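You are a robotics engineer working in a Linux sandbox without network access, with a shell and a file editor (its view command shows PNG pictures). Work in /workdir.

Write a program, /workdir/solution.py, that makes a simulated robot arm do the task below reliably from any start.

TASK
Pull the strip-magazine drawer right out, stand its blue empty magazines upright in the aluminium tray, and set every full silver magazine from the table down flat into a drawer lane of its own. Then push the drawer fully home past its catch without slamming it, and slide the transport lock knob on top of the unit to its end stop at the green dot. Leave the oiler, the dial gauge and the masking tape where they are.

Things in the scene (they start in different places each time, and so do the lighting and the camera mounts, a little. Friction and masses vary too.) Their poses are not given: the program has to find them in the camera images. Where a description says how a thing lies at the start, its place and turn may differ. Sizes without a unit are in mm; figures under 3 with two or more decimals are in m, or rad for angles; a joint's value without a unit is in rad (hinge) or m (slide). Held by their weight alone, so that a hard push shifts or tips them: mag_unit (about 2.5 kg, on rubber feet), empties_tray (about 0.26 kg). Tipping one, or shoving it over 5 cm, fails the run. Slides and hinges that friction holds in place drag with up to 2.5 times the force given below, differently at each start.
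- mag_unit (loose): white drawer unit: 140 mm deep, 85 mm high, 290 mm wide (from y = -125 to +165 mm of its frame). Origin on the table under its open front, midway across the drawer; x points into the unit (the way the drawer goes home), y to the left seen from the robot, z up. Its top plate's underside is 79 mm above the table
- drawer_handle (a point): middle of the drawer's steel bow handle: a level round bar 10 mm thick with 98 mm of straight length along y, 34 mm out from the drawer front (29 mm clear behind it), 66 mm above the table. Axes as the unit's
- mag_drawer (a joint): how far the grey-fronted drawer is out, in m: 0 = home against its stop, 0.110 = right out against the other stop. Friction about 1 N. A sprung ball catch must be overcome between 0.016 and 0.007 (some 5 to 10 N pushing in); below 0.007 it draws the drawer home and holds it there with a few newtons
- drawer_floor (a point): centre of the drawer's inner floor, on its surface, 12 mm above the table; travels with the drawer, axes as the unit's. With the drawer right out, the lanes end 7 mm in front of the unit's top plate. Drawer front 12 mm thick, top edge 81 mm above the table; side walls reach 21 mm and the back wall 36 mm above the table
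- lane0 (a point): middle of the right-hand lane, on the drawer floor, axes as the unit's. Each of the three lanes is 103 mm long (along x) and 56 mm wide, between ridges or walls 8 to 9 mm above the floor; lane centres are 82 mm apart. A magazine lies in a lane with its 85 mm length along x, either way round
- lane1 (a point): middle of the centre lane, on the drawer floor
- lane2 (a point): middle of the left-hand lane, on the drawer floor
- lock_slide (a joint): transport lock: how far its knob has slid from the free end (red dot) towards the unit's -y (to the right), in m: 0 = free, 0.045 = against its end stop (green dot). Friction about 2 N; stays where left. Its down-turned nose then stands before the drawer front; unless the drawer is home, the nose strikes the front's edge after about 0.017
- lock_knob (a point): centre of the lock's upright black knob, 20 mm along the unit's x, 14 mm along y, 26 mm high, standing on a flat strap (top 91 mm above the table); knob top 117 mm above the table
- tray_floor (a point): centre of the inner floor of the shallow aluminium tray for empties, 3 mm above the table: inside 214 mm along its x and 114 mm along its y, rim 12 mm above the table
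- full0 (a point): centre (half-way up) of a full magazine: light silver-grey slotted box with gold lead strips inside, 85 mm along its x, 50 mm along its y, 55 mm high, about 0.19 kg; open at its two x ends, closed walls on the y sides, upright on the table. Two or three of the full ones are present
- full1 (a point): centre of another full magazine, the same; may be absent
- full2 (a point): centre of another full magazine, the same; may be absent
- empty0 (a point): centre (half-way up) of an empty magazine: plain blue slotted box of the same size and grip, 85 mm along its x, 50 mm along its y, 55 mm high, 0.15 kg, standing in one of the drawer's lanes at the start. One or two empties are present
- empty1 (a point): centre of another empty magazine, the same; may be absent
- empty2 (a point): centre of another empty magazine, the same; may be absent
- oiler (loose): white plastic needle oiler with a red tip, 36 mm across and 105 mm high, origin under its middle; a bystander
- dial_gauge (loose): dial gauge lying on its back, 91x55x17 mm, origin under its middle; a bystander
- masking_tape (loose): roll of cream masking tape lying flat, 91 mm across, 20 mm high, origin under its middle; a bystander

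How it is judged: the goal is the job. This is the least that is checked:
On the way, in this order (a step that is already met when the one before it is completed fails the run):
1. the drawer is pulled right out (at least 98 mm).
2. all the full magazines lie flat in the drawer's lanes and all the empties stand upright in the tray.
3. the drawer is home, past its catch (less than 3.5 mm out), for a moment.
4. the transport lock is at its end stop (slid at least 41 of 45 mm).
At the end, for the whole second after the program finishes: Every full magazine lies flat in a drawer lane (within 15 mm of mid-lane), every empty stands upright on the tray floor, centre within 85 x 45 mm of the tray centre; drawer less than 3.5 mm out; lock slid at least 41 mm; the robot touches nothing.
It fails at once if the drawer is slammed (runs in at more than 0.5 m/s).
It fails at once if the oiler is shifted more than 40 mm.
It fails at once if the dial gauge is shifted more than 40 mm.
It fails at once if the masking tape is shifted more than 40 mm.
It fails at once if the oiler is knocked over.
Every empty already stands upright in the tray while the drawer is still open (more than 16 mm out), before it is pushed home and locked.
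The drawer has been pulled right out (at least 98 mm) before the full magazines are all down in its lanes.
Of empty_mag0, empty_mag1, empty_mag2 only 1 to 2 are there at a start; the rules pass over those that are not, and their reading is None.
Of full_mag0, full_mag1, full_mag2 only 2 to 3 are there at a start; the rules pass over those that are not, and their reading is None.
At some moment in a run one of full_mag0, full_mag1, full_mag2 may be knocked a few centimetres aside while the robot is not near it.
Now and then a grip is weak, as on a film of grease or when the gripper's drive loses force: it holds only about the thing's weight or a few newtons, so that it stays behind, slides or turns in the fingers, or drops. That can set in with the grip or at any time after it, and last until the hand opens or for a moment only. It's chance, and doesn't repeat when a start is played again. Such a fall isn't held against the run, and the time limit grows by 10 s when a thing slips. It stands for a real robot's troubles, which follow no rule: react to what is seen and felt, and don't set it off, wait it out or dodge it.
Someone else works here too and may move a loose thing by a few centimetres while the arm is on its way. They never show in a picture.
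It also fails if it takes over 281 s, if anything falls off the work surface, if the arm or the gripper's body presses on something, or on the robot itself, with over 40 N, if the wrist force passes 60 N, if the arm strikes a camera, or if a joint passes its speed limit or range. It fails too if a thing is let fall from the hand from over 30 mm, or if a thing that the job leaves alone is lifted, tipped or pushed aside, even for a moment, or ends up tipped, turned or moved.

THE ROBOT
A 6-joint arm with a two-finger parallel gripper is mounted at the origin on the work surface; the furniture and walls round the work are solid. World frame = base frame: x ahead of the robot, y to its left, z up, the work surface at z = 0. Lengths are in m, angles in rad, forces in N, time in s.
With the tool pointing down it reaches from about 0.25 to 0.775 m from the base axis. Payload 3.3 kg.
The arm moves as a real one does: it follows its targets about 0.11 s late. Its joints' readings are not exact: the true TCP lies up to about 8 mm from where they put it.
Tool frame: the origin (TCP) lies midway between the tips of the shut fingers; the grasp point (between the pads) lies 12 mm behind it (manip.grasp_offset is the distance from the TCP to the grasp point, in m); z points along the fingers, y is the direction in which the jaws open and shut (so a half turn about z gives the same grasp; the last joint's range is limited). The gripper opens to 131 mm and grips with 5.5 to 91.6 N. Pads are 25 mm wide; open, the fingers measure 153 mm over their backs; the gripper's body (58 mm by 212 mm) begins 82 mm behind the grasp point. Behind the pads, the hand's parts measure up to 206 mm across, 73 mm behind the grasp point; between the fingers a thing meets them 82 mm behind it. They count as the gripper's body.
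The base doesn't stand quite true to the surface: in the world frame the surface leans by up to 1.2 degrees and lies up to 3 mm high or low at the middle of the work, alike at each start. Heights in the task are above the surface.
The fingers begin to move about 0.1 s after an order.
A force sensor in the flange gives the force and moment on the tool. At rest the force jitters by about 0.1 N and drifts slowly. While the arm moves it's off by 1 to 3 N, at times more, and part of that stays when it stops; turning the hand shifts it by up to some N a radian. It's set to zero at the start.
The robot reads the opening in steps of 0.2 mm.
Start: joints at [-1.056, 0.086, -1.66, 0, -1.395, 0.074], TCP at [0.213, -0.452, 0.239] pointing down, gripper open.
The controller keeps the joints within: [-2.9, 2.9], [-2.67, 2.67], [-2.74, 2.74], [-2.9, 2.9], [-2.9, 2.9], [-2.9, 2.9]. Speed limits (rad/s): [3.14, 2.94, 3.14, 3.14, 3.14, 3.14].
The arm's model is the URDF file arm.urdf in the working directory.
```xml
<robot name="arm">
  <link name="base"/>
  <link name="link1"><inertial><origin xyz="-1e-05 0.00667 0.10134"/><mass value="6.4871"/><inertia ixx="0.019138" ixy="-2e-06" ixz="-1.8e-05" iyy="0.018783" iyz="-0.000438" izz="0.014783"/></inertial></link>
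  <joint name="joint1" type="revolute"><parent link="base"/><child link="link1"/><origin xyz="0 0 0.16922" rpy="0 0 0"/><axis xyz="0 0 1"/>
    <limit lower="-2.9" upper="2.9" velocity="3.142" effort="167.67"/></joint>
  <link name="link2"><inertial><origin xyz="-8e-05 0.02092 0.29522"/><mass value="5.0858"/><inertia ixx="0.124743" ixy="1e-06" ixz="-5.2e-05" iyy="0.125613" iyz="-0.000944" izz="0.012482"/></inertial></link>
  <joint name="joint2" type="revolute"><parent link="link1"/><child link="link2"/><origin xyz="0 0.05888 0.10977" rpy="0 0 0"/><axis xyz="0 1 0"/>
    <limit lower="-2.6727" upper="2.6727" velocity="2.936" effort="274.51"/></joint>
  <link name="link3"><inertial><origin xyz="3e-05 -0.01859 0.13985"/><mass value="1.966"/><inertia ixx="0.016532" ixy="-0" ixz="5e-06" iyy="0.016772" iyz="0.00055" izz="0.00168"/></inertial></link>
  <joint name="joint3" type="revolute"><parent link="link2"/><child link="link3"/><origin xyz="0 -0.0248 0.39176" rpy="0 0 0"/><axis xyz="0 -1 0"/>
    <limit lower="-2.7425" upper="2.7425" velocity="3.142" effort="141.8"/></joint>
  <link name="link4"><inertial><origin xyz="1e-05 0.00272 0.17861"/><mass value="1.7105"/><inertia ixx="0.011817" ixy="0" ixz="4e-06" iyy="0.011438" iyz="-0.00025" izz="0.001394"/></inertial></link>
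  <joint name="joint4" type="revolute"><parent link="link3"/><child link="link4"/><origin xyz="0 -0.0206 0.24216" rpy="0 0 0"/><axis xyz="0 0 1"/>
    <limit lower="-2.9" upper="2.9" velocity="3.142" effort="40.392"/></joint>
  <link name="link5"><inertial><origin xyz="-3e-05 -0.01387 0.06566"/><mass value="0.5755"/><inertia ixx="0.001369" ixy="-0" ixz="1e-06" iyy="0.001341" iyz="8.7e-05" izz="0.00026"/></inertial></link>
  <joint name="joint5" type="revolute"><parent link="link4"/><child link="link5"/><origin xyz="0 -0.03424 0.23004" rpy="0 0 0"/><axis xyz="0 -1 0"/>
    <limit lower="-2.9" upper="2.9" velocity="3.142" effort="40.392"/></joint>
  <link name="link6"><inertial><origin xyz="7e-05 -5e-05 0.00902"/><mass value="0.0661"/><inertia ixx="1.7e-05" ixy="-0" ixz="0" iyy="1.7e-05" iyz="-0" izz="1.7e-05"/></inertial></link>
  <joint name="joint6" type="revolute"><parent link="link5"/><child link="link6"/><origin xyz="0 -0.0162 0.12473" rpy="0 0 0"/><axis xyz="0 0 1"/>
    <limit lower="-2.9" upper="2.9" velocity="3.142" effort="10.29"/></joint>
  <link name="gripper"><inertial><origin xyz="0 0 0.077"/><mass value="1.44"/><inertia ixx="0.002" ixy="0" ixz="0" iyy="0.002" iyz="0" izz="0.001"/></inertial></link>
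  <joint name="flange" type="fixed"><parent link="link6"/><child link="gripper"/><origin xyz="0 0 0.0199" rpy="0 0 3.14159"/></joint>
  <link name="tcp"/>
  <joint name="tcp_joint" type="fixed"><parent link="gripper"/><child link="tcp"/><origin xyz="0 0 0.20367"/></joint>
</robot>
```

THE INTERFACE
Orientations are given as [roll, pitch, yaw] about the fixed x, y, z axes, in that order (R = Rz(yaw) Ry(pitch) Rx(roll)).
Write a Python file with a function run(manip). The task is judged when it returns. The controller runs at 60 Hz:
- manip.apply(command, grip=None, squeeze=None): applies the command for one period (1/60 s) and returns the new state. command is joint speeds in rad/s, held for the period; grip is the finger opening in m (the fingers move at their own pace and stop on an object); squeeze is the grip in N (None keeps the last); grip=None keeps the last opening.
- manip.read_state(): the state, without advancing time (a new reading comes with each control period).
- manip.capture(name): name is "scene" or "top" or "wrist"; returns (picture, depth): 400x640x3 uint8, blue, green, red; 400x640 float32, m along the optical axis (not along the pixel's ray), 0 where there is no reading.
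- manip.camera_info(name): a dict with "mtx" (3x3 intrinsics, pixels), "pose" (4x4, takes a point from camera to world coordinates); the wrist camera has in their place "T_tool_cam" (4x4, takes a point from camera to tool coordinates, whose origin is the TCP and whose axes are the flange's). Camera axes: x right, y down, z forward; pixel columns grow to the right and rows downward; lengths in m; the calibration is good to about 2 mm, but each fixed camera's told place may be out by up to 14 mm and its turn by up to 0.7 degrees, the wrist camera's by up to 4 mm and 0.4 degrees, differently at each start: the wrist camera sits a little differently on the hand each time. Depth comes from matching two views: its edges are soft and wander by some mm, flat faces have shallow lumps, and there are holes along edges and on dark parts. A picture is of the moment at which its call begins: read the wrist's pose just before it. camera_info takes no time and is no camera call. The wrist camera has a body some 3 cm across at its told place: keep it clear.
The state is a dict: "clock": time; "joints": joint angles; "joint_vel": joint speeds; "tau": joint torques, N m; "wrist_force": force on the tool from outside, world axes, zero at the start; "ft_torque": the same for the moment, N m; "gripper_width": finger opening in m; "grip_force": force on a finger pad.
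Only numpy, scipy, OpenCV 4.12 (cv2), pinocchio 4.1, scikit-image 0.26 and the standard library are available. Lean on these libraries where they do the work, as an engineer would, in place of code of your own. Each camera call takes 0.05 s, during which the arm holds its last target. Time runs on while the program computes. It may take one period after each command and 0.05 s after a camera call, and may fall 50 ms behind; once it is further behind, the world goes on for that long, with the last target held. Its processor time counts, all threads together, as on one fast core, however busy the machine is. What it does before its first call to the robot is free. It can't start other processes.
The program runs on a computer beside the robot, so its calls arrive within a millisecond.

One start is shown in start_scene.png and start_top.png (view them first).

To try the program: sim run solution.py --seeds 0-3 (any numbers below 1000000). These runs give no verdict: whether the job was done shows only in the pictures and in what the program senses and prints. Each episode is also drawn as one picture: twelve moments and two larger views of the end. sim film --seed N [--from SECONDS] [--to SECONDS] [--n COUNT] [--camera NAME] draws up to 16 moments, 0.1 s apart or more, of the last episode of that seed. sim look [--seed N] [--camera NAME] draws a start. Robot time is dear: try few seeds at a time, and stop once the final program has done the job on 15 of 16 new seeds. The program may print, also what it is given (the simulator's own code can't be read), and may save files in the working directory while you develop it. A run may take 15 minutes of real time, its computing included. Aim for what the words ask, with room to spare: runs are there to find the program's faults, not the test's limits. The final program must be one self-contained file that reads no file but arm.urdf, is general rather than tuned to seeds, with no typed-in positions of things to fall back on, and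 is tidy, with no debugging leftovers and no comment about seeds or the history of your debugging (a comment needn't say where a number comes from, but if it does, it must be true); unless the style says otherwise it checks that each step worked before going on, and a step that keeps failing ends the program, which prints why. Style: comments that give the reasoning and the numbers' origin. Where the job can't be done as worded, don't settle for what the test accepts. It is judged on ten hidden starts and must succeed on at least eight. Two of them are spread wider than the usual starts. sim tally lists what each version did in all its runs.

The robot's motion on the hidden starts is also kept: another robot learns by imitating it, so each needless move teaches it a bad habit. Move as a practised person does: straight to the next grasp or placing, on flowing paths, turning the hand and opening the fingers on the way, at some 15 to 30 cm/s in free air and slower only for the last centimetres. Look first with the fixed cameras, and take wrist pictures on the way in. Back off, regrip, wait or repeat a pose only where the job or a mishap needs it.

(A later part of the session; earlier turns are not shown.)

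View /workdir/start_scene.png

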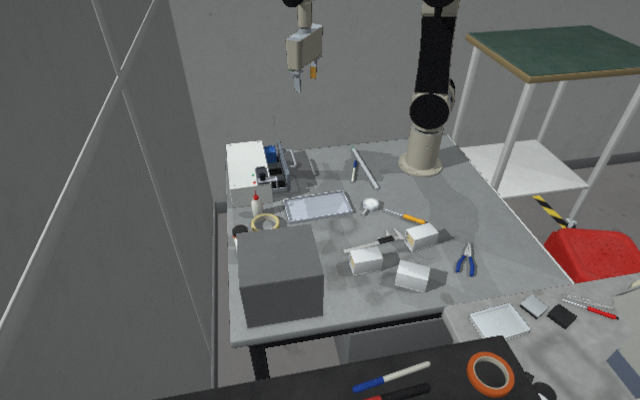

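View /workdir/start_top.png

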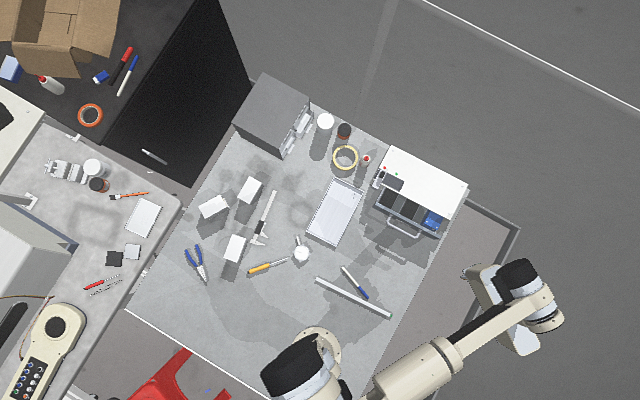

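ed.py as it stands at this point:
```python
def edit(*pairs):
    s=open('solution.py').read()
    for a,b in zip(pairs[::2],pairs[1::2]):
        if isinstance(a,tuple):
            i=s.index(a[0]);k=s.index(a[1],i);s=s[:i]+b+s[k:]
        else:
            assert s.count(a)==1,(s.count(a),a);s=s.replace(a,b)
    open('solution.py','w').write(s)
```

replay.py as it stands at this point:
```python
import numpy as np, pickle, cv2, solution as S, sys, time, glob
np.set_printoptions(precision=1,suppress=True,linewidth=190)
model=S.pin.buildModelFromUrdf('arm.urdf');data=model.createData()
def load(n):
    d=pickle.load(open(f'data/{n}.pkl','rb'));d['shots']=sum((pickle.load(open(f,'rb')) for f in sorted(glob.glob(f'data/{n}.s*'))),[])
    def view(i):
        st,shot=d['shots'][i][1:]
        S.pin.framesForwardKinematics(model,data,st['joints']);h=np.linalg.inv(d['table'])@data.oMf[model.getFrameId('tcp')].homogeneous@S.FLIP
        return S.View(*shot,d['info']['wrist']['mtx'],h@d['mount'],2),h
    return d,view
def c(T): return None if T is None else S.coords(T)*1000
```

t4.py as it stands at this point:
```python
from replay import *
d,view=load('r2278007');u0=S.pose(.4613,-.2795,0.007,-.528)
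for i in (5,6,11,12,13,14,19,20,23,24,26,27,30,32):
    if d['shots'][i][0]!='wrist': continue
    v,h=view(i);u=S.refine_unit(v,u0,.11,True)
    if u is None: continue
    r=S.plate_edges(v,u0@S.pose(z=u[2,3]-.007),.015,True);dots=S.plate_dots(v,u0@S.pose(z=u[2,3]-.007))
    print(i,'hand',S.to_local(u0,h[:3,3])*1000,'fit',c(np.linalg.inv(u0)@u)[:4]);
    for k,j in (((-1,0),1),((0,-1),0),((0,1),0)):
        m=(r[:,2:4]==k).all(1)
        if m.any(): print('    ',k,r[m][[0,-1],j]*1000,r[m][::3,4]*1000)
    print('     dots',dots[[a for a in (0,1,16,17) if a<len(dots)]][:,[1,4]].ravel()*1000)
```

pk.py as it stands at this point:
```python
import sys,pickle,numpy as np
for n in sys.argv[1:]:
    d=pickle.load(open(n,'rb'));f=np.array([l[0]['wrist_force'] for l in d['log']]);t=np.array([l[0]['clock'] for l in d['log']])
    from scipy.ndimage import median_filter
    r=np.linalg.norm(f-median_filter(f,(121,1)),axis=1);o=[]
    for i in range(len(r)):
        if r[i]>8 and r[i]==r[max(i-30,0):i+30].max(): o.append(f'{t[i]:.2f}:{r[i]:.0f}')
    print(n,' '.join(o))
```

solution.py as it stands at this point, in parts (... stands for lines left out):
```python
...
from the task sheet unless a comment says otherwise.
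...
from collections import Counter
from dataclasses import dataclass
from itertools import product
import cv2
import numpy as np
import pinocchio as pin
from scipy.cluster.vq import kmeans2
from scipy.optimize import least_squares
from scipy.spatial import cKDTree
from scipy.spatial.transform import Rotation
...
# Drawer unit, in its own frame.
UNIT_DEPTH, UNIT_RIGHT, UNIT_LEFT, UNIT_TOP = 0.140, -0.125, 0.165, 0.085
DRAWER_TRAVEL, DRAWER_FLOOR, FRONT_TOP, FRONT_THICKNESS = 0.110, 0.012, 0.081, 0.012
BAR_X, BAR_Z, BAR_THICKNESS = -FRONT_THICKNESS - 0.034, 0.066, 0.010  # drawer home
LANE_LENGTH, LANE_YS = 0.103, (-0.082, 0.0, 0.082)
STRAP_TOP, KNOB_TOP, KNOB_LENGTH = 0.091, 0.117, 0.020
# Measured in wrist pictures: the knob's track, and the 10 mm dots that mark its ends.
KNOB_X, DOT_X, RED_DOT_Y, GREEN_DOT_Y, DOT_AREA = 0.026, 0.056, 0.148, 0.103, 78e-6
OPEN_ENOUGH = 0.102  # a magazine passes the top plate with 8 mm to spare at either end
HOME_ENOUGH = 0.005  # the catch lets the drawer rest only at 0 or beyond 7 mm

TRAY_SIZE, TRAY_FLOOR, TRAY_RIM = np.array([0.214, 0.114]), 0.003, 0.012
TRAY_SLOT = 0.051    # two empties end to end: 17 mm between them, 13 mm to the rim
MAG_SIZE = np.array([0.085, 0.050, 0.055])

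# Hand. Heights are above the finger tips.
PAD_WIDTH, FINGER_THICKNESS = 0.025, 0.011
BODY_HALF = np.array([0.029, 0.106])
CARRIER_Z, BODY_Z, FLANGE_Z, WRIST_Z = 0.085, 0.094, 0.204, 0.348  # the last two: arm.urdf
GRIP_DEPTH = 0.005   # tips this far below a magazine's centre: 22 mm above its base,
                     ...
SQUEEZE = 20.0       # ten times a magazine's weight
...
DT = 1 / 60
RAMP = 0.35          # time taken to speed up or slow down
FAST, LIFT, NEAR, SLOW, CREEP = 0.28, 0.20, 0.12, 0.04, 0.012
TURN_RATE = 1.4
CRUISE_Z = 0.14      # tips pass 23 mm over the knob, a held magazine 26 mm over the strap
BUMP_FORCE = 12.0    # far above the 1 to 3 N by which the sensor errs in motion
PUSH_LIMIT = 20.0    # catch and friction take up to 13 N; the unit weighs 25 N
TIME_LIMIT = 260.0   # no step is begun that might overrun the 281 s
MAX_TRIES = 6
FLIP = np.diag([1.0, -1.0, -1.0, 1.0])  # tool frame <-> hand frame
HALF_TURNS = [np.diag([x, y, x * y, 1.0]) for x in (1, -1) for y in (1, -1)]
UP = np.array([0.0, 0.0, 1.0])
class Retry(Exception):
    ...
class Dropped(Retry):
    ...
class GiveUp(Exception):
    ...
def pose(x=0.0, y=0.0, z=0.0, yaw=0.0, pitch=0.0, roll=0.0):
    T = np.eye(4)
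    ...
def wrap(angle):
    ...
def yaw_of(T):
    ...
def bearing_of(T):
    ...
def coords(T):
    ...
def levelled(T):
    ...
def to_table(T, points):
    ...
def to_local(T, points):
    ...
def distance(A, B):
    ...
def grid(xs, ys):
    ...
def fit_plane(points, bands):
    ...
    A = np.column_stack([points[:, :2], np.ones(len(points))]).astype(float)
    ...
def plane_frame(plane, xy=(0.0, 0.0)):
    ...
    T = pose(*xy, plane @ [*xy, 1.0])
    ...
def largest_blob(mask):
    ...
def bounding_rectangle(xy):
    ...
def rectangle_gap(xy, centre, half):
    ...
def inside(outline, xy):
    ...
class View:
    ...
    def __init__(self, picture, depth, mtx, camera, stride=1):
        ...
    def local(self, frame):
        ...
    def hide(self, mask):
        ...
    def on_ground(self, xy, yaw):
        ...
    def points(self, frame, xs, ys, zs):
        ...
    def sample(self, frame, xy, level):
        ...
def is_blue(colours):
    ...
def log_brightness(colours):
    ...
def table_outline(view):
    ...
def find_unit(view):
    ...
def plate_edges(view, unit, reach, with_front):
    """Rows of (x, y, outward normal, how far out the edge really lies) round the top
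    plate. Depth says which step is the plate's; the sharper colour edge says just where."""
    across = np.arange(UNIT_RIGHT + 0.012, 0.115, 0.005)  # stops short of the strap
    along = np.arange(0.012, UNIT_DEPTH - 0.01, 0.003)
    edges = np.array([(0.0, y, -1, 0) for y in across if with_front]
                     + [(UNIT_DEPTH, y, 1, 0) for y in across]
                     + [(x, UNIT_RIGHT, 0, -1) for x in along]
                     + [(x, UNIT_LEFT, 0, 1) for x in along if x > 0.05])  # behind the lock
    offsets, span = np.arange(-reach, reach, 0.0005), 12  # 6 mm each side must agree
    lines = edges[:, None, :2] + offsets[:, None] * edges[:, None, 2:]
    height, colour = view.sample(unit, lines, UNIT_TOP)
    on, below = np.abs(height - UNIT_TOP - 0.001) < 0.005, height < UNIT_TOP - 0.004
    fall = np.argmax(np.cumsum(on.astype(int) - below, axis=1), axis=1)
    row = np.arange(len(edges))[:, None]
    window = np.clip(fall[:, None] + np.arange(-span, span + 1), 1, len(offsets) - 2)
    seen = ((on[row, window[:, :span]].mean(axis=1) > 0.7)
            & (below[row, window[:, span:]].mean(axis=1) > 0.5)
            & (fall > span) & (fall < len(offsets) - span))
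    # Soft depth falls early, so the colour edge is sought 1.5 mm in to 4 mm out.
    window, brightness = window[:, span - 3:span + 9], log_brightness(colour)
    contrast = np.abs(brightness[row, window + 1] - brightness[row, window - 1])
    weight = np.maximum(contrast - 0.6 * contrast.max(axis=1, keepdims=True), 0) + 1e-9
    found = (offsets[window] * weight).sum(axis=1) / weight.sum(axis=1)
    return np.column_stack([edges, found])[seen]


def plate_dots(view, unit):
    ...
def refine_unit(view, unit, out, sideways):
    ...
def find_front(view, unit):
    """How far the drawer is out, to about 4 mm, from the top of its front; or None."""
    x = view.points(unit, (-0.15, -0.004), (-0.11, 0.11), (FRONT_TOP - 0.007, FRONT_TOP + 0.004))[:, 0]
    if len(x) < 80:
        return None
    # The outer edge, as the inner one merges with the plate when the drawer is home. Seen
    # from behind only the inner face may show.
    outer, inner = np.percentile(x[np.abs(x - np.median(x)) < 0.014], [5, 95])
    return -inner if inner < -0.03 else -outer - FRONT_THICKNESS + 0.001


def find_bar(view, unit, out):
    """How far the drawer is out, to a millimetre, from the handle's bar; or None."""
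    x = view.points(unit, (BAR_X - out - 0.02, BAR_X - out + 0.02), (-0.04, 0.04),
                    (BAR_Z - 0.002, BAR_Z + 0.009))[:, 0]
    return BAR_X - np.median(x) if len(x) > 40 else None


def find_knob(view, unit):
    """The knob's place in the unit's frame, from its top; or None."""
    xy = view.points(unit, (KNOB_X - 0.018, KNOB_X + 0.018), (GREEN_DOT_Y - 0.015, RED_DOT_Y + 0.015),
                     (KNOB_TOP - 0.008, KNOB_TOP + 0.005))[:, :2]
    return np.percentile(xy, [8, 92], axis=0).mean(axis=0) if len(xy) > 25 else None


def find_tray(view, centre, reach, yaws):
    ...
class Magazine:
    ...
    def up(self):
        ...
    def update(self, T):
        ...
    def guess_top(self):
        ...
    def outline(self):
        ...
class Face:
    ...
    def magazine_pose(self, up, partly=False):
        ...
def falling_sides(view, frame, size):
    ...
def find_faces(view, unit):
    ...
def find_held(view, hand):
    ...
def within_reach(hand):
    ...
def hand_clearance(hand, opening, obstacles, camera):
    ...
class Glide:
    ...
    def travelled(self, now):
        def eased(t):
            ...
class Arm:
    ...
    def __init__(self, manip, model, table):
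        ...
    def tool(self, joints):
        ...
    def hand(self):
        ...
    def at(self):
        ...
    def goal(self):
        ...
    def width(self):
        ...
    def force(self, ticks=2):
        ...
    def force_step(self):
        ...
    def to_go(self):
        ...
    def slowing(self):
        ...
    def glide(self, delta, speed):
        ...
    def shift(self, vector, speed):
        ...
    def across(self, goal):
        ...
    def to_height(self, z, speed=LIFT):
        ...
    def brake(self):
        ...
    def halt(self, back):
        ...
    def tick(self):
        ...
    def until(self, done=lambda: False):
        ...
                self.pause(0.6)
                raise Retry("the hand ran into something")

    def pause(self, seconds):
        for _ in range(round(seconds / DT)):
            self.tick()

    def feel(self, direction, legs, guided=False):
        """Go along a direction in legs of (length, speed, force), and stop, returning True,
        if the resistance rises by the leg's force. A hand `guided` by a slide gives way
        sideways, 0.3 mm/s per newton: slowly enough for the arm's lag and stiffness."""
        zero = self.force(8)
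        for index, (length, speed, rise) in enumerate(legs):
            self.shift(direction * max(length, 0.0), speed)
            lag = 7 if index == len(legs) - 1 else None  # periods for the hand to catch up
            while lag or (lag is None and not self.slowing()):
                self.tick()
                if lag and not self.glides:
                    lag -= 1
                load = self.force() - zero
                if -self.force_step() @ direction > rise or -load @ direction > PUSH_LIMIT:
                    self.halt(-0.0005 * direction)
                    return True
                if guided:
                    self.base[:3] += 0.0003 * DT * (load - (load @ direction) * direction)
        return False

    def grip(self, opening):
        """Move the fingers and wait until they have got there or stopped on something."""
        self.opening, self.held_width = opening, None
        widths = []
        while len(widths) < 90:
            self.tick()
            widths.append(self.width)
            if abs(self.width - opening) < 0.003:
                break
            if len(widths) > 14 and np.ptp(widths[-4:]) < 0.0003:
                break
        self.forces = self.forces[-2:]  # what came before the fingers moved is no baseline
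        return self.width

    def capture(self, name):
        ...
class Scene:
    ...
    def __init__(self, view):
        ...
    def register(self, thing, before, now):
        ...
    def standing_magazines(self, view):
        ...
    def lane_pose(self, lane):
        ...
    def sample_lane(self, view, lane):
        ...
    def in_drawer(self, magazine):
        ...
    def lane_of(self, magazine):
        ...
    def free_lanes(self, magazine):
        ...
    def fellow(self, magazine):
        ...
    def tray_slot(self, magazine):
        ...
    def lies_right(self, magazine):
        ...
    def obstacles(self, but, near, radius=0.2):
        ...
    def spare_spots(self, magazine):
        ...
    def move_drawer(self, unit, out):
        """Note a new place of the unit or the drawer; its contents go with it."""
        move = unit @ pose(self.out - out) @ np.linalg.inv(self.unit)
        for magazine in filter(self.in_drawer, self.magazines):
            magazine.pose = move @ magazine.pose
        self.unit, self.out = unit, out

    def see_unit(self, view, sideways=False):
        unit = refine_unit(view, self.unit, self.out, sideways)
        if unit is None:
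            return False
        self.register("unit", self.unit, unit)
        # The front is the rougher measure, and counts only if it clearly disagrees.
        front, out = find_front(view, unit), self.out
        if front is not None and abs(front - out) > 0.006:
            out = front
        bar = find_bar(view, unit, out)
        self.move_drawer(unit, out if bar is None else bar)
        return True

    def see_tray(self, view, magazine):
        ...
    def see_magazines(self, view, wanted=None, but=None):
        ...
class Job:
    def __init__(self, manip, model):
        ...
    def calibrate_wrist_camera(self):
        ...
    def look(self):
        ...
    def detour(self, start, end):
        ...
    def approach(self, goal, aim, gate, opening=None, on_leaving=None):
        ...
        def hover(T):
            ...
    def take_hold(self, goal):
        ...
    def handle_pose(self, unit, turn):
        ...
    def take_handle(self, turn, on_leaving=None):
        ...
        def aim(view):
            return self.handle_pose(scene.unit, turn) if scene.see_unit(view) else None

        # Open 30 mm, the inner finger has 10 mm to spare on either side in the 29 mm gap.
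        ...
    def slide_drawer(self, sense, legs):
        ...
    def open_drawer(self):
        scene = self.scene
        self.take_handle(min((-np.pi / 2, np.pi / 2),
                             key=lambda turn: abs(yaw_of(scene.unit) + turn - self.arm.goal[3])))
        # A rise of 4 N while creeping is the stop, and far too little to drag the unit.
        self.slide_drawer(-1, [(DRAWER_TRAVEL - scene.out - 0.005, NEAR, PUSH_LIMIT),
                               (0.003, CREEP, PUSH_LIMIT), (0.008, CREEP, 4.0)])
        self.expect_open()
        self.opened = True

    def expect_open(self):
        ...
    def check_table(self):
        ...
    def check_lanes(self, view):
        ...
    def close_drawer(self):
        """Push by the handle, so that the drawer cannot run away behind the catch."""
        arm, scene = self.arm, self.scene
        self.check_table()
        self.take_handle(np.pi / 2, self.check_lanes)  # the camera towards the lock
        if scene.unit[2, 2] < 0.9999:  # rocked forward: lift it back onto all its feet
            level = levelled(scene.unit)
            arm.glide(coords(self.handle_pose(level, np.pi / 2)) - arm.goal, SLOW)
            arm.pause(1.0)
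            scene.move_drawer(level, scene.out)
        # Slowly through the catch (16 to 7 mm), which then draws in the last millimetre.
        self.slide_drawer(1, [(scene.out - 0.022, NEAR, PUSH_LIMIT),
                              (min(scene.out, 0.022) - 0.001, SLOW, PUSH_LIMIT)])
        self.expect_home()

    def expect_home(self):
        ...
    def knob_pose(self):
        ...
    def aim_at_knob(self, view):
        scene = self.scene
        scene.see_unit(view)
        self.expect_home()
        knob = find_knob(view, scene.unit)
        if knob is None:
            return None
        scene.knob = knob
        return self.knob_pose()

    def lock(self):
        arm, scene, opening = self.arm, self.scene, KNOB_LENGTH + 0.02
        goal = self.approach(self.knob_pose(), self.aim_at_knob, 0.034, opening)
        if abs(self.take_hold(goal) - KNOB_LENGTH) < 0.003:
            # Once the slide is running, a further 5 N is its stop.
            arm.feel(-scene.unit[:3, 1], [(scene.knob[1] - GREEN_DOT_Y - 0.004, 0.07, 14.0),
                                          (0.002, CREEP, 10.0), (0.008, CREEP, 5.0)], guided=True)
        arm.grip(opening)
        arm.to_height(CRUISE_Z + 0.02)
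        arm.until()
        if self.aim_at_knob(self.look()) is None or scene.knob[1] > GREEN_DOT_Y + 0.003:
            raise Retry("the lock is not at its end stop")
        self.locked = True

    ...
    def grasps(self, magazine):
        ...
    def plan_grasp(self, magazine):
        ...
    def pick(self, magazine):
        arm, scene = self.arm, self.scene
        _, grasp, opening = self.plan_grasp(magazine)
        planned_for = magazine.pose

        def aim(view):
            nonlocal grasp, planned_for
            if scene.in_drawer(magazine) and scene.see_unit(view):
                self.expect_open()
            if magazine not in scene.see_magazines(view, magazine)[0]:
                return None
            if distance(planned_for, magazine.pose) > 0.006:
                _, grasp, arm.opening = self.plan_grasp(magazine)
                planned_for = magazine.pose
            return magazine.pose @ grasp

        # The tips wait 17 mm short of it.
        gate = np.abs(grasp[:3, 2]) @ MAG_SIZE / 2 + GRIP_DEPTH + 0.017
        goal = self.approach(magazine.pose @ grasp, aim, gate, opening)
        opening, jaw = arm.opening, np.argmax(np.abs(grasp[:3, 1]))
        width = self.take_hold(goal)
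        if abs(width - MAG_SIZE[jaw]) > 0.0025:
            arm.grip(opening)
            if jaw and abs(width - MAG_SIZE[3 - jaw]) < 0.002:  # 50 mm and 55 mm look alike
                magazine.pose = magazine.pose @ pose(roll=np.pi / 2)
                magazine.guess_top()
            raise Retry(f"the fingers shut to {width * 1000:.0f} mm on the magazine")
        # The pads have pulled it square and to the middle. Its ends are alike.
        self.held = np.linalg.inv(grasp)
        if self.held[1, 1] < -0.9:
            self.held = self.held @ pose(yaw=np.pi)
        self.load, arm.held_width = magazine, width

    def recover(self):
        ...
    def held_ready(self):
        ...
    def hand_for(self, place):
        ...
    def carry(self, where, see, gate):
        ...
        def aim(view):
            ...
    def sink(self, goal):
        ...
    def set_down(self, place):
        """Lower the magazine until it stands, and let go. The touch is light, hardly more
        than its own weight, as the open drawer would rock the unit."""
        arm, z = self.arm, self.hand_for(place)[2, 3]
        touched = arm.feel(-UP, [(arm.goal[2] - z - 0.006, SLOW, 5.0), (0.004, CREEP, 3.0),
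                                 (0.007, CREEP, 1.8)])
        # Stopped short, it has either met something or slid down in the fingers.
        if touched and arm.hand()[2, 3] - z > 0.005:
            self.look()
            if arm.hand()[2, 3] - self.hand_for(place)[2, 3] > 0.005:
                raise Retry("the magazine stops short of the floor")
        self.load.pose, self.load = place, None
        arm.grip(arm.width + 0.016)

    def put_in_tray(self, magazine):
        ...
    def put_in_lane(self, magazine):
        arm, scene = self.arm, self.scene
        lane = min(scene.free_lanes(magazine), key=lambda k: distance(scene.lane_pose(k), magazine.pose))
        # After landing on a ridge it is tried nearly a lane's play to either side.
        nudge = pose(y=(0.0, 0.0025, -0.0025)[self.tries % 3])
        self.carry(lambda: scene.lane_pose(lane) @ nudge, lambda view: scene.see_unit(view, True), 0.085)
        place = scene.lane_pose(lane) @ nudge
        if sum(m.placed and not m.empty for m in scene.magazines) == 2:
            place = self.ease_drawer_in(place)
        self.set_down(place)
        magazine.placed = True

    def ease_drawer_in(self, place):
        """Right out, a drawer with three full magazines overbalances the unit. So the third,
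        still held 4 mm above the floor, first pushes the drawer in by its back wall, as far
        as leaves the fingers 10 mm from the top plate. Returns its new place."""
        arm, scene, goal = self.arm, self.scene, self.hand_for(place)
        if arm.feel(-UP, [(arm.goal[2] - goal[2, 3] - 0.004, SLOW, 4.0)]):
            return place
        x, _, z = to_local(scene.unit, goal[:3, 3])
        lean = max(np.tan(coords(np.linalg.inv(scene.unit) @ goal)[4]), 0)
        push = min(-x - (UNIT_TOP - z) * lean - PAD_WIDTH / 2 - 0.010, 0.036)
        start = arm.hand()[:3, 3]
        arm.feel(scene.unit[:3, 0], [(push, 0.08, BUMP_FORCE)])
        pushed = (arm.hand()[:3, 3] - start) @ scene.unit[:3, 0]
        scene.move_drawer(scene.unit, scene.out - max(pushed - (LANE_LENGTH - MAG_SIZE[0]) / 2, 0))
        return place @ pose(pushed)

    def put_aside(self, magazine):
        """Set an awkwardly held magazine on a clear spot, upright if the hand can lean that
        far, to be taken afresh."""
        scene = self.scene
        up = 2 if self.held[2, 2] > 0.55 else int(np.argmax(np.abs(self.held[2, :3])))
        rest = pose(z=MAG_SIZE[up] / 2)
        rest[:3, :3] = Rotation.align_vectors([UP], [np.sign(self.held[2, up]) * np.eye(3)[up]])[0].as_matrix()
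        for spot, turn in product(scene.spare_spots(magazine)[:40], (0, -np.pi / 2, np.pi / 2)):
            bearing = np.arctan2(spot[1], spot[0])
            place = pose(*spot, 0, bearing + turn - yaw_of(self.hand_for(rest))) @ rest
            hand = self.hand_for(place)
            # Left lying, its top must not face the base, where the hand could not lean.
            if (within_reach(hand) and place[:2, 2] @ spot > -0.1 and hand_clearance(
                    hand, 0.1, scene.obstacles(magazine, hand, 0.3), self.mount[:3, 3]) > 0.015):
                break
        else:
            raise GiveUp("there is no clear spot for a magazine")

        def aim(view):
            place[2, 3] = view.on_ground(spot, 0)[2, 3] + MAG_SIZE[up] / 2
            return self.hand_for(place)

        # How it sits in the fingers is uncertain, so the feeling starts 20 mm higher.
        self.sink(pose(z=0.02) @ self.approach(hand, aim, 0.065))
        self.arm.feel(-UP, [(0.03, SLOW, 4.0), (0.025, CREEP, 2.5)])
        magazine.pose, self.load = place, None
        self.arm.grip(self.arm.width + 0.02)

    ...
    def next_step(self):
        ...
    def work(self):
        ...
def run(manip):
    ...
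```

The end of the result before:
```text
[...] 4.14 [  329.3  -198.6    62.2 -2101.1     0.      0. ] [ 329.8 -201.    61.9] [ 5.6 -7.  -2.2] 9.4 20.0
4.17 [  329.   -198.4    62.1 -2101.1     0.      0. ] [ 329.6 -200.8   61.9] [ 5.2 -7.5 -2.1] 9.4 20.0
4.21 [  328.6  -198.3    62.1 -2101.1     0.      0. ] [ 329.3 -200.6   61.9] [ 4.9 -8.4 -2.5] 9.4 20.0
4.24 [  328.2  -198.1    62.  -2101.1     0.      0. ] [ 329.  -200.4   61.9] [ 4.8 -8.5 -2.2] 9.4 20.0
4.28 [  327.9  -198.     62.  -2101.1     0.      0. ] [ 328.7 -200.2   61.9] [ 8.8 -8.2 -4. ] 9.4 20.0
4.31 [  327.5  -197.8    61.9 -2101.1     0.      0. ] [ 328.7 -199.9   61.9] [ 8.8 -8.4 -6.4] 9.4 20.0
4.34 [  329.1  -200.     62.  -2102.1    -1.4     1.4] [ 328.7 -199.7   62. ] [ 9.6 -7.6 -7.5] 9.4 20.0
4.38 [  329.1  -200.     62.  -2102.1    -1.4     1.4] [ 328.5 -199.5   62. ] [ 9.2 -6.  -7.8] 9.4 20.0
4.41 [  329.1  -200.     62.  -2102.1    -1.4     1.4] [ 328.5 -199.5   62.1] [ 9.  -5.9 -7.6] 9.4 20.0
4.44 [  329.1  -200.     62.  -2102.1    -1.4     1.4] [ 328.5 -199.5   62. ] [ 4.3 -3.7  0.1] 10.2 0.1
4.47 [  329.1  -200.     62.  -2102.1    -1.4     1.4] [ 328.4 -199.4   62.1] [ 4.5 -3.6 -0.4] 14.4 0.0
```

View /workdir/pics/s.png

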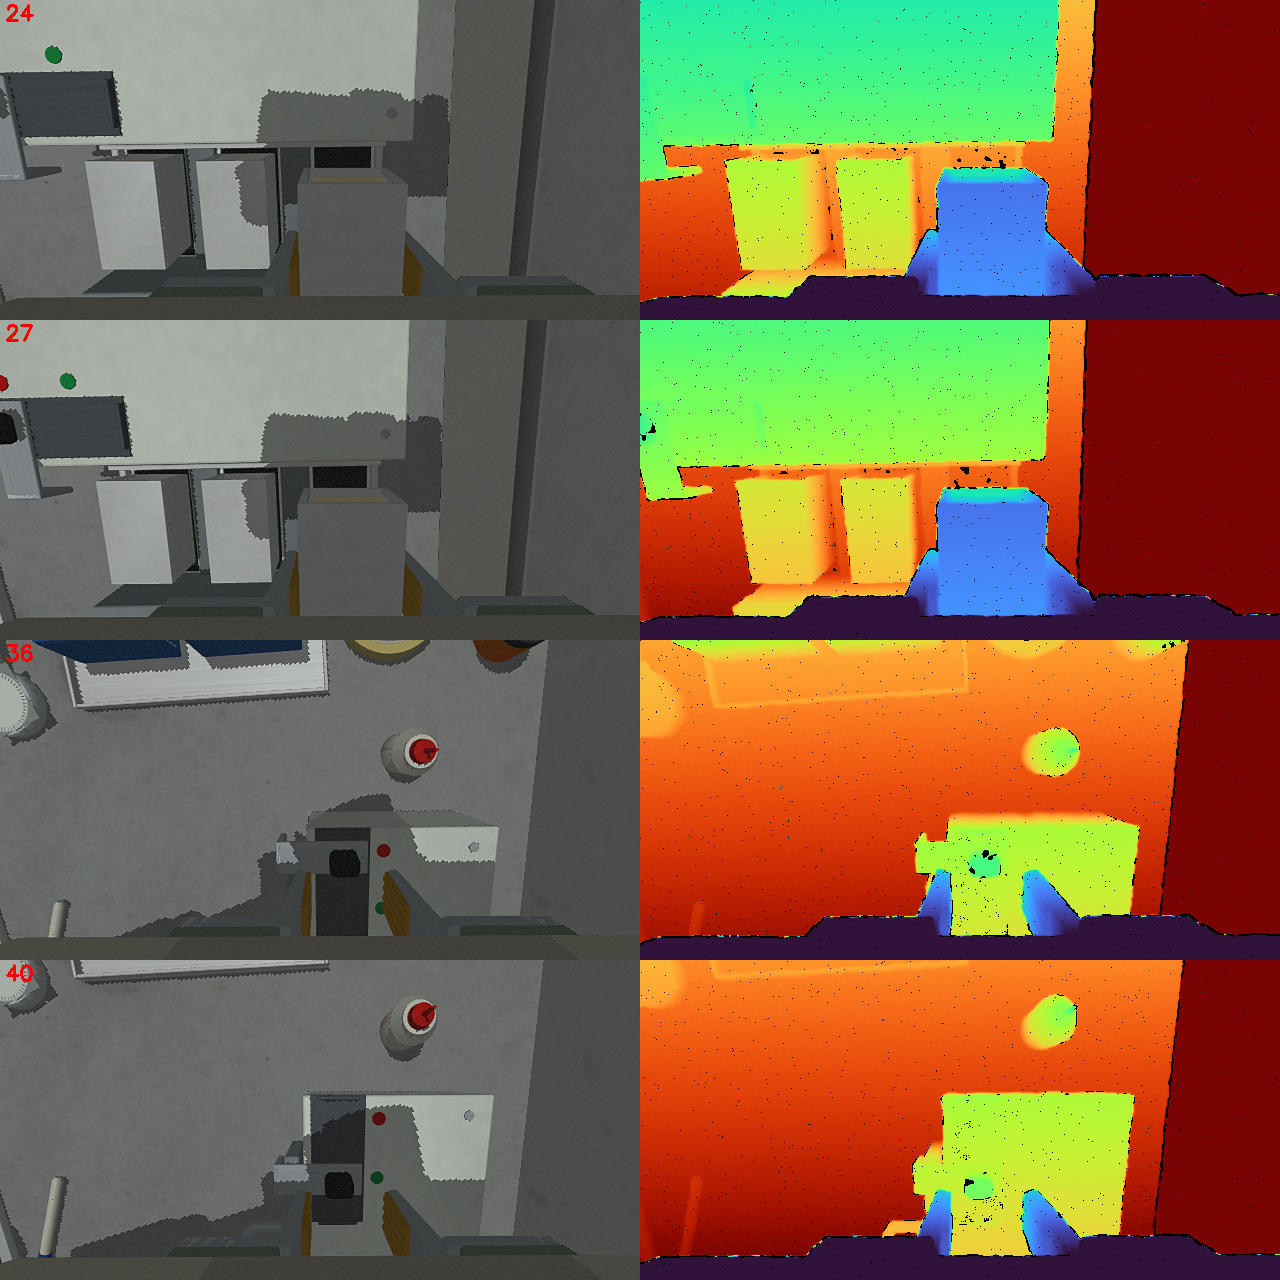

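```bash
cd /workdir; cat > e4.py <<'E'
from ed import edit
edit(("    # Soft depth falls early, so","    found = (offsets"),'''    # Soft depth falls about 1 mm early. The colour edge nearest to that is the plate's,
    # not the strongest: the drawer's bright back wall shows just beside it.
    window, brightness = window[:, span - 3:span + 8], log_brightness(colour)
    contrast = np.abs(brightness[row, window + 1] - brightness[row, window - 1])
    contrast *= np.exp(-0.5 * (np.arange(-5, 6) / 2.0) ** 2) / (contrast + 0.15)
    weight = np.maximum(contrast - 0.6 * contrast.max(axis=1, keepdims=True), 0) + 1e-9
''',
"def find_knob(",'''def find_mat(view, unit, y, out):
    """How far the black mat of the lane at y lies to the left of where the unit's pose
    puts it, or None. Its back end shows just beyond a magazine in the hand."""
    ys = np.arange(-0.034, 0.034, 0.0005)
    places = grid(LANE_LENGTH - out - np.linspace(0.012, 0.028, 9), y + ys)
    height, colour = view.sample(unit, places, DRAWER_FLOOR)
    brightness, middles = log_brightness(colour), []
    for line, blocked in zip(brightness.T, (height > 0.03).T.mean(axis=1)):
        dark = np.flatnonzero(line < np.median(line[np.abs(ys) < 0.015]) + 0.3)
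        run = max(np.split(dark, np.flatnonzero(np.diff(dark) > 1) + 1), key=len)
        if blocked < 0.1 and 0.046 < ys[run[-1]] - ys[run[0]] < 0.055:
            middles.append(((ys[run[0]] + ys[run[-1]]) / 2, ys[run[-1]] - ys[run[0]]))
    return (np.median(middles, axis=0), len(middles)) if len(middles) > 2 else None


def find_knob(''')
E
python3 e4.py; cat > t4.py <<'E'
from replay import *
import re
for f in sorted(glob.glob('data/r*.txt')):
    n=f[5:-4];d,view=load(n);L=open(f).read().split('\n');print(n);u0=None
    for a,b in zip(L,L[1:]):
        if ' look ' in a and 'see_unit (True' in b:
            i=eval(a[a.index('('):])[0];_,p,out=eval(b[b.index('('):]);out/=1000;p=np.array(p)/1000
            if out<.1: continue
            if u0 is None: u0=S.pose(*p[:4])
            v,h=view(i);u=S.refine_unit(v,u0,out,True)
            if u is None: continue
            r=[S.find_mat(v,u,y,out) for y in S.LANE_YS]
            print(i,'hand',S.to_local(u,h[:3,3])*1000,'fit',c(np.linalg.inv(u0)@u)[:4],round(out*1000,1),S.find_front(v,u),[None if x is None else (x[0]*1000,x[1]) for x in r])
E
python3 t4.py
```

```text
r2277665
5 hand [-80.  -59.4 139.7] fit [ 0.4 -0.2  0.   1.9] 110.0 0.11004628986120224 [None, (array([-0.2, 49. ]), 9), (array([ 0., 49.]), 9)]
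6 hand [-56.3 -81.3 124.9] fit [ 0.4 -0.4  0.2  3.3] 110.0 None [None, (array([-0.2, 49. ]), 9), (array([ 0., 49.]), 9)]
12 hand [-68.9 153.9 140.3] fit [ 2.9 -1.3 -1.4  2.3] 110.0 0.11005312874913216 [(array([-2., 48.]), 9), (array([-0.7, 49.5]), 9), (array([-0.5, 49. ]), 9)]
13 hand [-57.4  85.6 136.4] fit [ 2.  -1.3 -0.9  3.3] 110.0 None [(array([-0.5, 50. ]), 9), (array([-0.5, 49.5]), 9), (array([ 0., 49.]), 4)]
17 hand [-85.7  63.2 139.6] fit [ 1.8 -0.6 -0.9  2. ] 110.0 0.11030847430229188 [(array([-1., 49.]), 9), (array([-0.5, 49. ]), 9), None]
18 hand [-59.7   3.9 134.8] fit [ 1.3 -0.7 -0.4  2.6] 110.0 None [(array([-0.7, 49.5]), 9), (array([-0.5, 49. ]), 5), None]
20 hand [-63.8  -2.1 122.9] fit [ 1.1 -0.5 -0.3  2.8] 110.0 0.10840765424072743 [(array([-1. , 49.5]), 9), None, None]
21 hand [-124.   -3.  140.] fit [-0.7 -0.4 -0.7  7.6] 109.2 0.10951781384646893 [(array([-0.7, 49.5]), 9), None, None]
r2277792
5 hand [-85.    2.  137.7] fit [ 0.7 -0.2 -0.   4.3] 106.6 0.11000457033514977 [(array([-0.7, 49. ]), 9), None, None]
6 hand [-61.1   2.  123.4] fit [ 0.4 -0.7 -0.   5.2] 106.6 None [(array([-1., 49.]), 3), None, (array([-0.6, 49. ]), 4)]
12 hand [-81.6  68.6 138.3] fit [ 1.  -0.6 -0.6  5. ] 106.6 0.10975492894649505 [(array([-0.7, 49. ]), 9), (array([-0.7, 49. ]), 9), None]
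13 hand [-57.    1.8 134.1] fit [ 0.4 -0.7 -0.1  4.8] 106.6 None [None, (array([-0.7, 48.5]), 5), (array([-0.5, 49. ]), 4)]
14 hand [-57.   17.1 122.2] fit [ 0.8 -0.9 -0.1  6.6] 106.6 None [None, None, (array([-0.2, 48.5]), 4)]
15 hand [-62.3  82.6 122.5] fit [ 1.2 -1.2 -0.6  5.5] 106.6 0.10828598588705063 [(array([-0.7, 49. ]), 9), None, (array([-0.2, 49. ]), 3)]
22 hand [-57.5  83.2 133.1] fit [ 1.3 -0.8 -0.7  5.3] 106.6 None [(array([-0.5, 49. ]), 9), None, (array([-0.2, 48.5]), 5)]
24 hand [-59.4  78.  122.2] fit [ 1.2 -0.9 -0.6  5. ] 106.6 None [(array([-0.7, 49.5]), 9), None, None]
r2278007
5 hand [-84.9   2.8 135.4] fit [ 1.  -0.3 -0.1  6.5] 105.7 0.10947222635149956 [None, (array([-0.2, 48.5]), 4), (array([-0.5, 48.5]), 9)]
6 hand [-61.1   0.3 121.5] fit [ 1.1 -0.5 -0.6  8.6] 105.7 0.10845868587493897 [(array([-0.2, 48.5]), 5), (array([-0.7, 49. ]), 5), (array([-0.7, 48.5]), 9)]
11 hand [-68.6 158.  137.4] fit [ 2.7 -1.3 -1.9  7.9] 105.7 0.10934391990303993 [(array([ 0., 47.]), 5), None, (array([ 0.3, 48.5]), 9)]
12 hand [-54.1  87.  134.2] fit [ 2.1 -1.3 -1.4  8. ] 105.7 None [(array([ 1., 49.]), 5), (array([ 0.3, 48.5]), 9), (array([ 0.3, 48.5]), 4)]
13 hand [-58.  -14.2 136.1] fit [ 0.8 -0.2 -0.4  6.8] 105.7 0.1093906432390213 [(array([-0.2, 48.5]), 6), (array([-0.7, 48.5]), 9), None]
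14 hand [-62.  -84.2 119.6] fit [-0.  -0.2  0.2  7.2] 105.7 0.10851022377610206 [(array([-0.5, 49. ]), 5), (array([-0.7, 48.5]), 9), None]
19 hand [-80.9  68.2 136.8] fit [ 1.2 -0.9 -1.4  5.8] 105.7 0.1094035603106022 [None, (array([ 0.3, 48.5]), 9), None]
20 hand [-56.6   1.1 132.1] fit [ 0.7 -0.3 -0.5  5.7] 105.7 None [(array([-0.2, 48.5]), 9), (array([-0.5, 48.5]), 6), None]
23 hand [-92.4 -17.9 134.7] fit [ 0.2  0.6 -0.4  3.3] 105.7 0.10939211398363113 [(array([-0.5, 48. ]), 9), None, None]
24 hand [-57.5 -78.7 131. ] fit [-0.2 -0.1  0.3  6. ] 105.7 0.10948453098535538 [(array([-0.5, 48.5]), 6), None, None]
26 hand [-58.9 -81.4 121.2] fit [-0.3 -0.1  0.3  4.7] 105.7 None [(array([-0.5, 48. ]), 6), None, None]
27 hand [-57.4 -79.5 146. ] fit [-0.2  0.2  0.3  5. ] 105.7 0.10954147726297378 [(array([-0.7, 48.5]), 7), None, None]
29 hand [-57.1 -79.3 121.5] fit [-0.2 -0.2  0.2  7. ] 105.7 None [(array([-0.2, 48.5]), 6), None, None]
30 hand [-56.6 -83.4 157.5] fit [-0.2  0.1  0.4  7.6] 105.7 0.10870104357600212 [(array([-0.2, 48.5]), 7), None, None]
r2278252
5 hand [-81.8  60.7 141.1] fit [ 1.5 -1.   0.   5.4] 105.8 0.10937657803297043 [(array([-0.2, 48.5]), 9), (array([ 0., 48.]), 9), None]
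6 hand [-54.6  83.7 122.9] fit [ 1.8 -1.3  0.4  3.9] 105.8 None [(array([-0.2, 49. ]), 9), (array([-0.4, 48.8]), 8), None]
11 hand [-65.5 148.5 141. ] fit [ 1.3 -2.5  0.3  5. ] 105.8 0.10898081585764885 [(array([-2.5, 47. ]), 9), (array([-1.2, 47.5]), 9), None]
12 hand [-51.4  81.5 137.7] fit [ 1.6 -2.3  0.4  5.7] 105.8 None [(array([-0.2, 49.5]), 9), None, None]
16 hand [-82.5  63.7 140.4] fit [ 1.7 -1.9  0.5  8.6] 105.8 0.10967605784535409 [(array([-0.7, 47.5]), 9), (array([-0.5, 47.5]), 9), None]
17 hand [-55.5   0.1 136.1] fit [ 1.6 -1.1  0.5  5.4] 105.8 None [(array([-0.7, 48.5]), 9), (array([-0.6, 48.8]), 6), None]
23 hand [-89.7 -16.4 140.5] fit [ 1.2 -1.1  0.6  4.4] 105.8 0.10987011939287186 [(array([-1.2, 47.5]), 9), None, None]
24 hand [-56.6 -82.8 135.6] fit [ 1.  -0.5  0.7  4.7] 105.8 0.10974575281143188 [(array([-1., 49.]), 5), None, None]
```

```bash
cd /workdir; cp solution.py data/with_mat.py; cat > e5.py <<'E'
from ed import edit
edit(("def find_mat(","def find_knob("),"",
"0.056, 0.148, 0.103, 78e-6","0.056, 0.1483, 0.1033, 78e-6",
("    def feel(self","    def grip(self"),'''    def feel(self, direction, legs, guided=False):
        """Go along a direction in legs of (length, speed, force), and stop, returning True,
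        if the resistance rises by the force of the leg that the hand is really in. A hand
        `guided` by a slide gives way sideways, 0.3 mm/s per newton: slowly enough for the
        arm's lag and stiffness."""
        lengths = np.maximum([leg[0] for leg in legs], 0.0)
        zero, start, waiting = self.force(8), self.goal[:3], list(zip(lengths, legs))
        resistances = []
        lag = 7  # periods that the hand takes to catch up at the end
        while lag:
            if waiting and self.slowing():
                length, (_, speed, _) = waiting.pop(0)
                self.shift(direction * length, speed)
            self.tick()
            if not (waiting or self.glides):
                lag -= 1
            load = self.force() - zero
            resistances = resistances[-17:] + [-load @ direction]
            leg = np.searchsorted(np.cumsum(lengths)[:-1], (self.hand()[:3, 3] - start) @ direction)
            if resistances[-1] > min(min(resistances) + legs[leg][2], PUSH_LIMIT):
                self.halt(-0.0005 * direction)
                return True
            if guided:
                self.base[:3] += 0.0003 * DT * (load - (load @ direction) * direction)
        return False

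''',
"""[(arm.goal[2] - z - 0.006, SLOW, 5.0), (0.004, CREEP, 3.0),
                                 (0.007, CREEP, 1.8)])""","""[(arm.goal[2] - z - 0.006, SLOW, 5.0), (0.003, CREEP, 3.5),
                                 (0.008, CREEP, 2.3)])""",
"[(arm.goal[2] - goal[2, 3] - 0.004, SLOW, 4.0)]","[(arm.goal[2] - goal[2, 3] - 0.004, SLOW, 5.0)]",
"[(0.03, SLOW, 4.0), (0.025, CREEP, 2.5)]","[(0.025, SLOW, 5.0), (0.03, CREEP, 3.0)]",
("        # The front is the rougher","        return True\n\n    def see_tray"),'''        # The front is the rougher measure, and counts only if it clearly disagrees.
        front, out = find_front(view, unit), self.out
        if front is not None and abs(front - out) > 0.004:
            out = front
        bar = find_bar(view, unit, out) if handle else None
        self.move_drawer(unit, out if bar is None else bar)
''',
"def see_unit(self, view, sideways=False):","def see_unit(self, view, sideways=False, handle=False):",
"if scene.see_unit(view) else None\n\n        # Open 30","if scene.see_unit(view, handle=True) else None\n\n        # Open 30",
"scene.see_unit(view, True)","scene.see_unit(view, sideways=True)",
"to about 4 mm, from","to about 2 mm, from",
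("        # A rise of 4 N while","        self.expect_open()\n        self.opened"),'''        # A rise of 5 N while creeping is the stop, and far too little to drag the unit.
        self.slide_drawer(-1, [(DRAWER_TRAVEL - scene.out - 0.004, NEAR, PUSH_LIMIT),
                               (0.010, CREEP, 5.0)])
''',
("        # Slowly through the catch","        self.expect_home()\n\n    def expect_home"),'''        # Slowly through the catch (16 to 7 mm), and on until the stop is felt: the catch
        # alone leaves a loaded drawer a few millimetres out.
        self.slide_drawer(1, [(scene.out - 0.022, NEAR, PUSH_LIMIT),
                              (min(scene.out, 0.022) - 0.004, SLOW, PUSH_LIMIT), (0.011, CREEP, 6.0)])
''',
("            # Once the slide is running","        arm.grip(opening)\n        arm.to_height(CRUISE_Z + 0.02)"),'''            # The slide drags with up to 5 N; once it is running, a further 5 N is its stop.
            arm.feel(-scene.unit[:3, 1], [(scene.knob[1] - GREEN_DOT_Y - 0.004, 0.06, 11.0),
                                          (0.010, CREEP, 5.0)], guided=True)
''',
"""            raise Retry("the lock is not at its end stop")
""","""            if abs(RED_DOT_Y - scene.knob[1] - 0.017) < 0.003:  # its nose has met the drawer
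                scene.move_drawer(scene.unit, 2 * HOME_ENOUGH)
            raise Retry("the lock is not at its end stop")
""",
"# the catch lets the drawer rest only at 0 or beyond 7 mm","# a reading's error; short of the catch the drawer is over 7 mm out",
)
E
python3 e5.py; rm data/r*; python3 mkdev.py; cat > summ.sh <<'E'
for f in "$@"; do echo $f $(grep -E 'see_unit' $f | awk -F', ' '$6+0>1{printf "TILT%s ", $6}'); grep -E '!!!!|set_down|aside' $f | awk '{printf "%s | ", $0}' | sed 's/=======//g; s/  */ /g'; grep knob $f | tail -1; done
E
time sim run dev.py --seeds 0,2,4,5; sh summ.sh data/r*.txt; python3 pk.py data/r*.pkl
```

```text
seed 0: ran (55.43 s, 0.39 s of it while the program computed)
  peaks (forces smoothed over 0.04 s; joint_speed as a share of its limit): {'wrist_N': 16.67, 'joint_speed': 0.59}; upsets: ['full_mag0 knocked at 50.2 s']
  printed:
    Done: magazines exchanged, drawer home and locked.
    data/r2280147 finished at 53.9
seed 2: ran (48.46 s, 0.39 s of it while the program computed)
  peaks (forces smoothed over 0.04 s; joint_speed as a share of its limit): {'wrist_N': 15.14, 'joint_speed': 0.56}; upsets: ['full_mag0 was moved 19 mm at 11.8 s']
  printed:
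    Done: magazines exchanged, drawer home and locked.
    data/r2280190 finished at 47.0
seed 4: ran (56.63 s, 0.26 s of it while the program computed)
  peaks (forces smoothed over 0.04 s; joint_speed as a share of its limit): {'wrist_N': 24.32, 'joint_speed': 0.6}
  printed:
    34.3 s: a magazine is still on the table
    Done: magazines exchanged, drawer home and locked.
    data/r2280249 finished at 55.1
seed 5: ran (45.19 s, 0.66 s of it while the program computed)
  peaks (forces smoothed over 0.04 s; joint_speed as a share of its limit): {'wrist_N': 26.02, 'joint_speed': 0.64}
  printed:
    Done: magazines exchanged, drawer home and locked.
    data/r2280048 finished at 43.3
seed 0 drawn, picture: /workdir/pics/film_24_0.png
seed 2 drawn, picture: /workdir/pics/film_24_2.png
seed 4 drawn, picture: /workdir/pics/film_24_4.png
seed 5 drawn, picture: /workdir/pics/film_24_5.png
4 run
data/r2280048.txt
 9.65- 10.98 set_down [0.3, 0.1, 0.5] | 17.20- 18.60 set_down [0.5, -0.0, -0.5] | 23.92- 25.22 set_down [0.5, 0.2, 0.8] | 32.08- 33.48 set_down [0.4, 0.1, -0.6] |  43.33- 43.33 aim_at_knob [0.02525077 0.10453713]
data/r2280147.txt
 10.07- 11.37 set_down [0.4, 0.2, 0.9] | 17.33- 18.72 set_down [0.5, 0.0, -0.3] | 24.10- 25.42 set_down [0.4, 0.2, 0.7] | 31.68- 33.10 set_down [0.5, -0.0, -0.8] | 42.35- 43.43 set_down [2.3, -0.2, -0.9] |  53.92- 53.92 aim_at_knob [0.0257231  0.10456755]
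data/r2280190.txt
 9.53- 10.82 set_down [0.4, 0.3, 0.8] | 16.74- 18.18 set_down [0.5, 0.2, -0.9] | 24.79- 26.18 set_down [0.7, -0.2, -0.3] | 36.16- 37.14 set_down [2.2, -0.1, 0.3] |  46.98- 46.98 aim_at_knob [0.02531005 0.10518729]
data/r2280249.txt
 9.89- 11.14 set_down [0.6, 0.2, 1.5] | 17.54- 18.89 set_down [0.5, -0.0, 0.1] | 24.48- 25.73 set_down [0.4, 0.2, 1.5] | 32.96- 34.34 set_down [0.5, 0.1, -0.3] | 34.34- 34.39 close_drawer !!!! a magazine is still on the table | 44.08- 45.11 set_down [2.2, -0.2, -0.2] |  55.14- 55.14 aim_at_knob [0.02515171 0.10403902]
data/r2280048.pkl 4.20:9 10.85:25 18.48:10 25.03:31 37.07:9 37.93:15 41.55:16 42.38:8
data/r2280147.pkl 2.97:14 4.23:10 11.18:17 25.23:18 43.25:15 46.56:9 47.74:15 51.14:11
data/r2280190.pkl 3.39:12 4.17:8 10.64:17 35.66:8 36.96:12 41.46:13 42.27:16 46.04:9
data/r2280249.pkl 4.09:9 10.99:18 25.54:28 44.92:11 49.39:13 49.99:10 53.36:18 54.21:9

real	1m41.904s
user	0m0.036s
sys	0m0.004s
```

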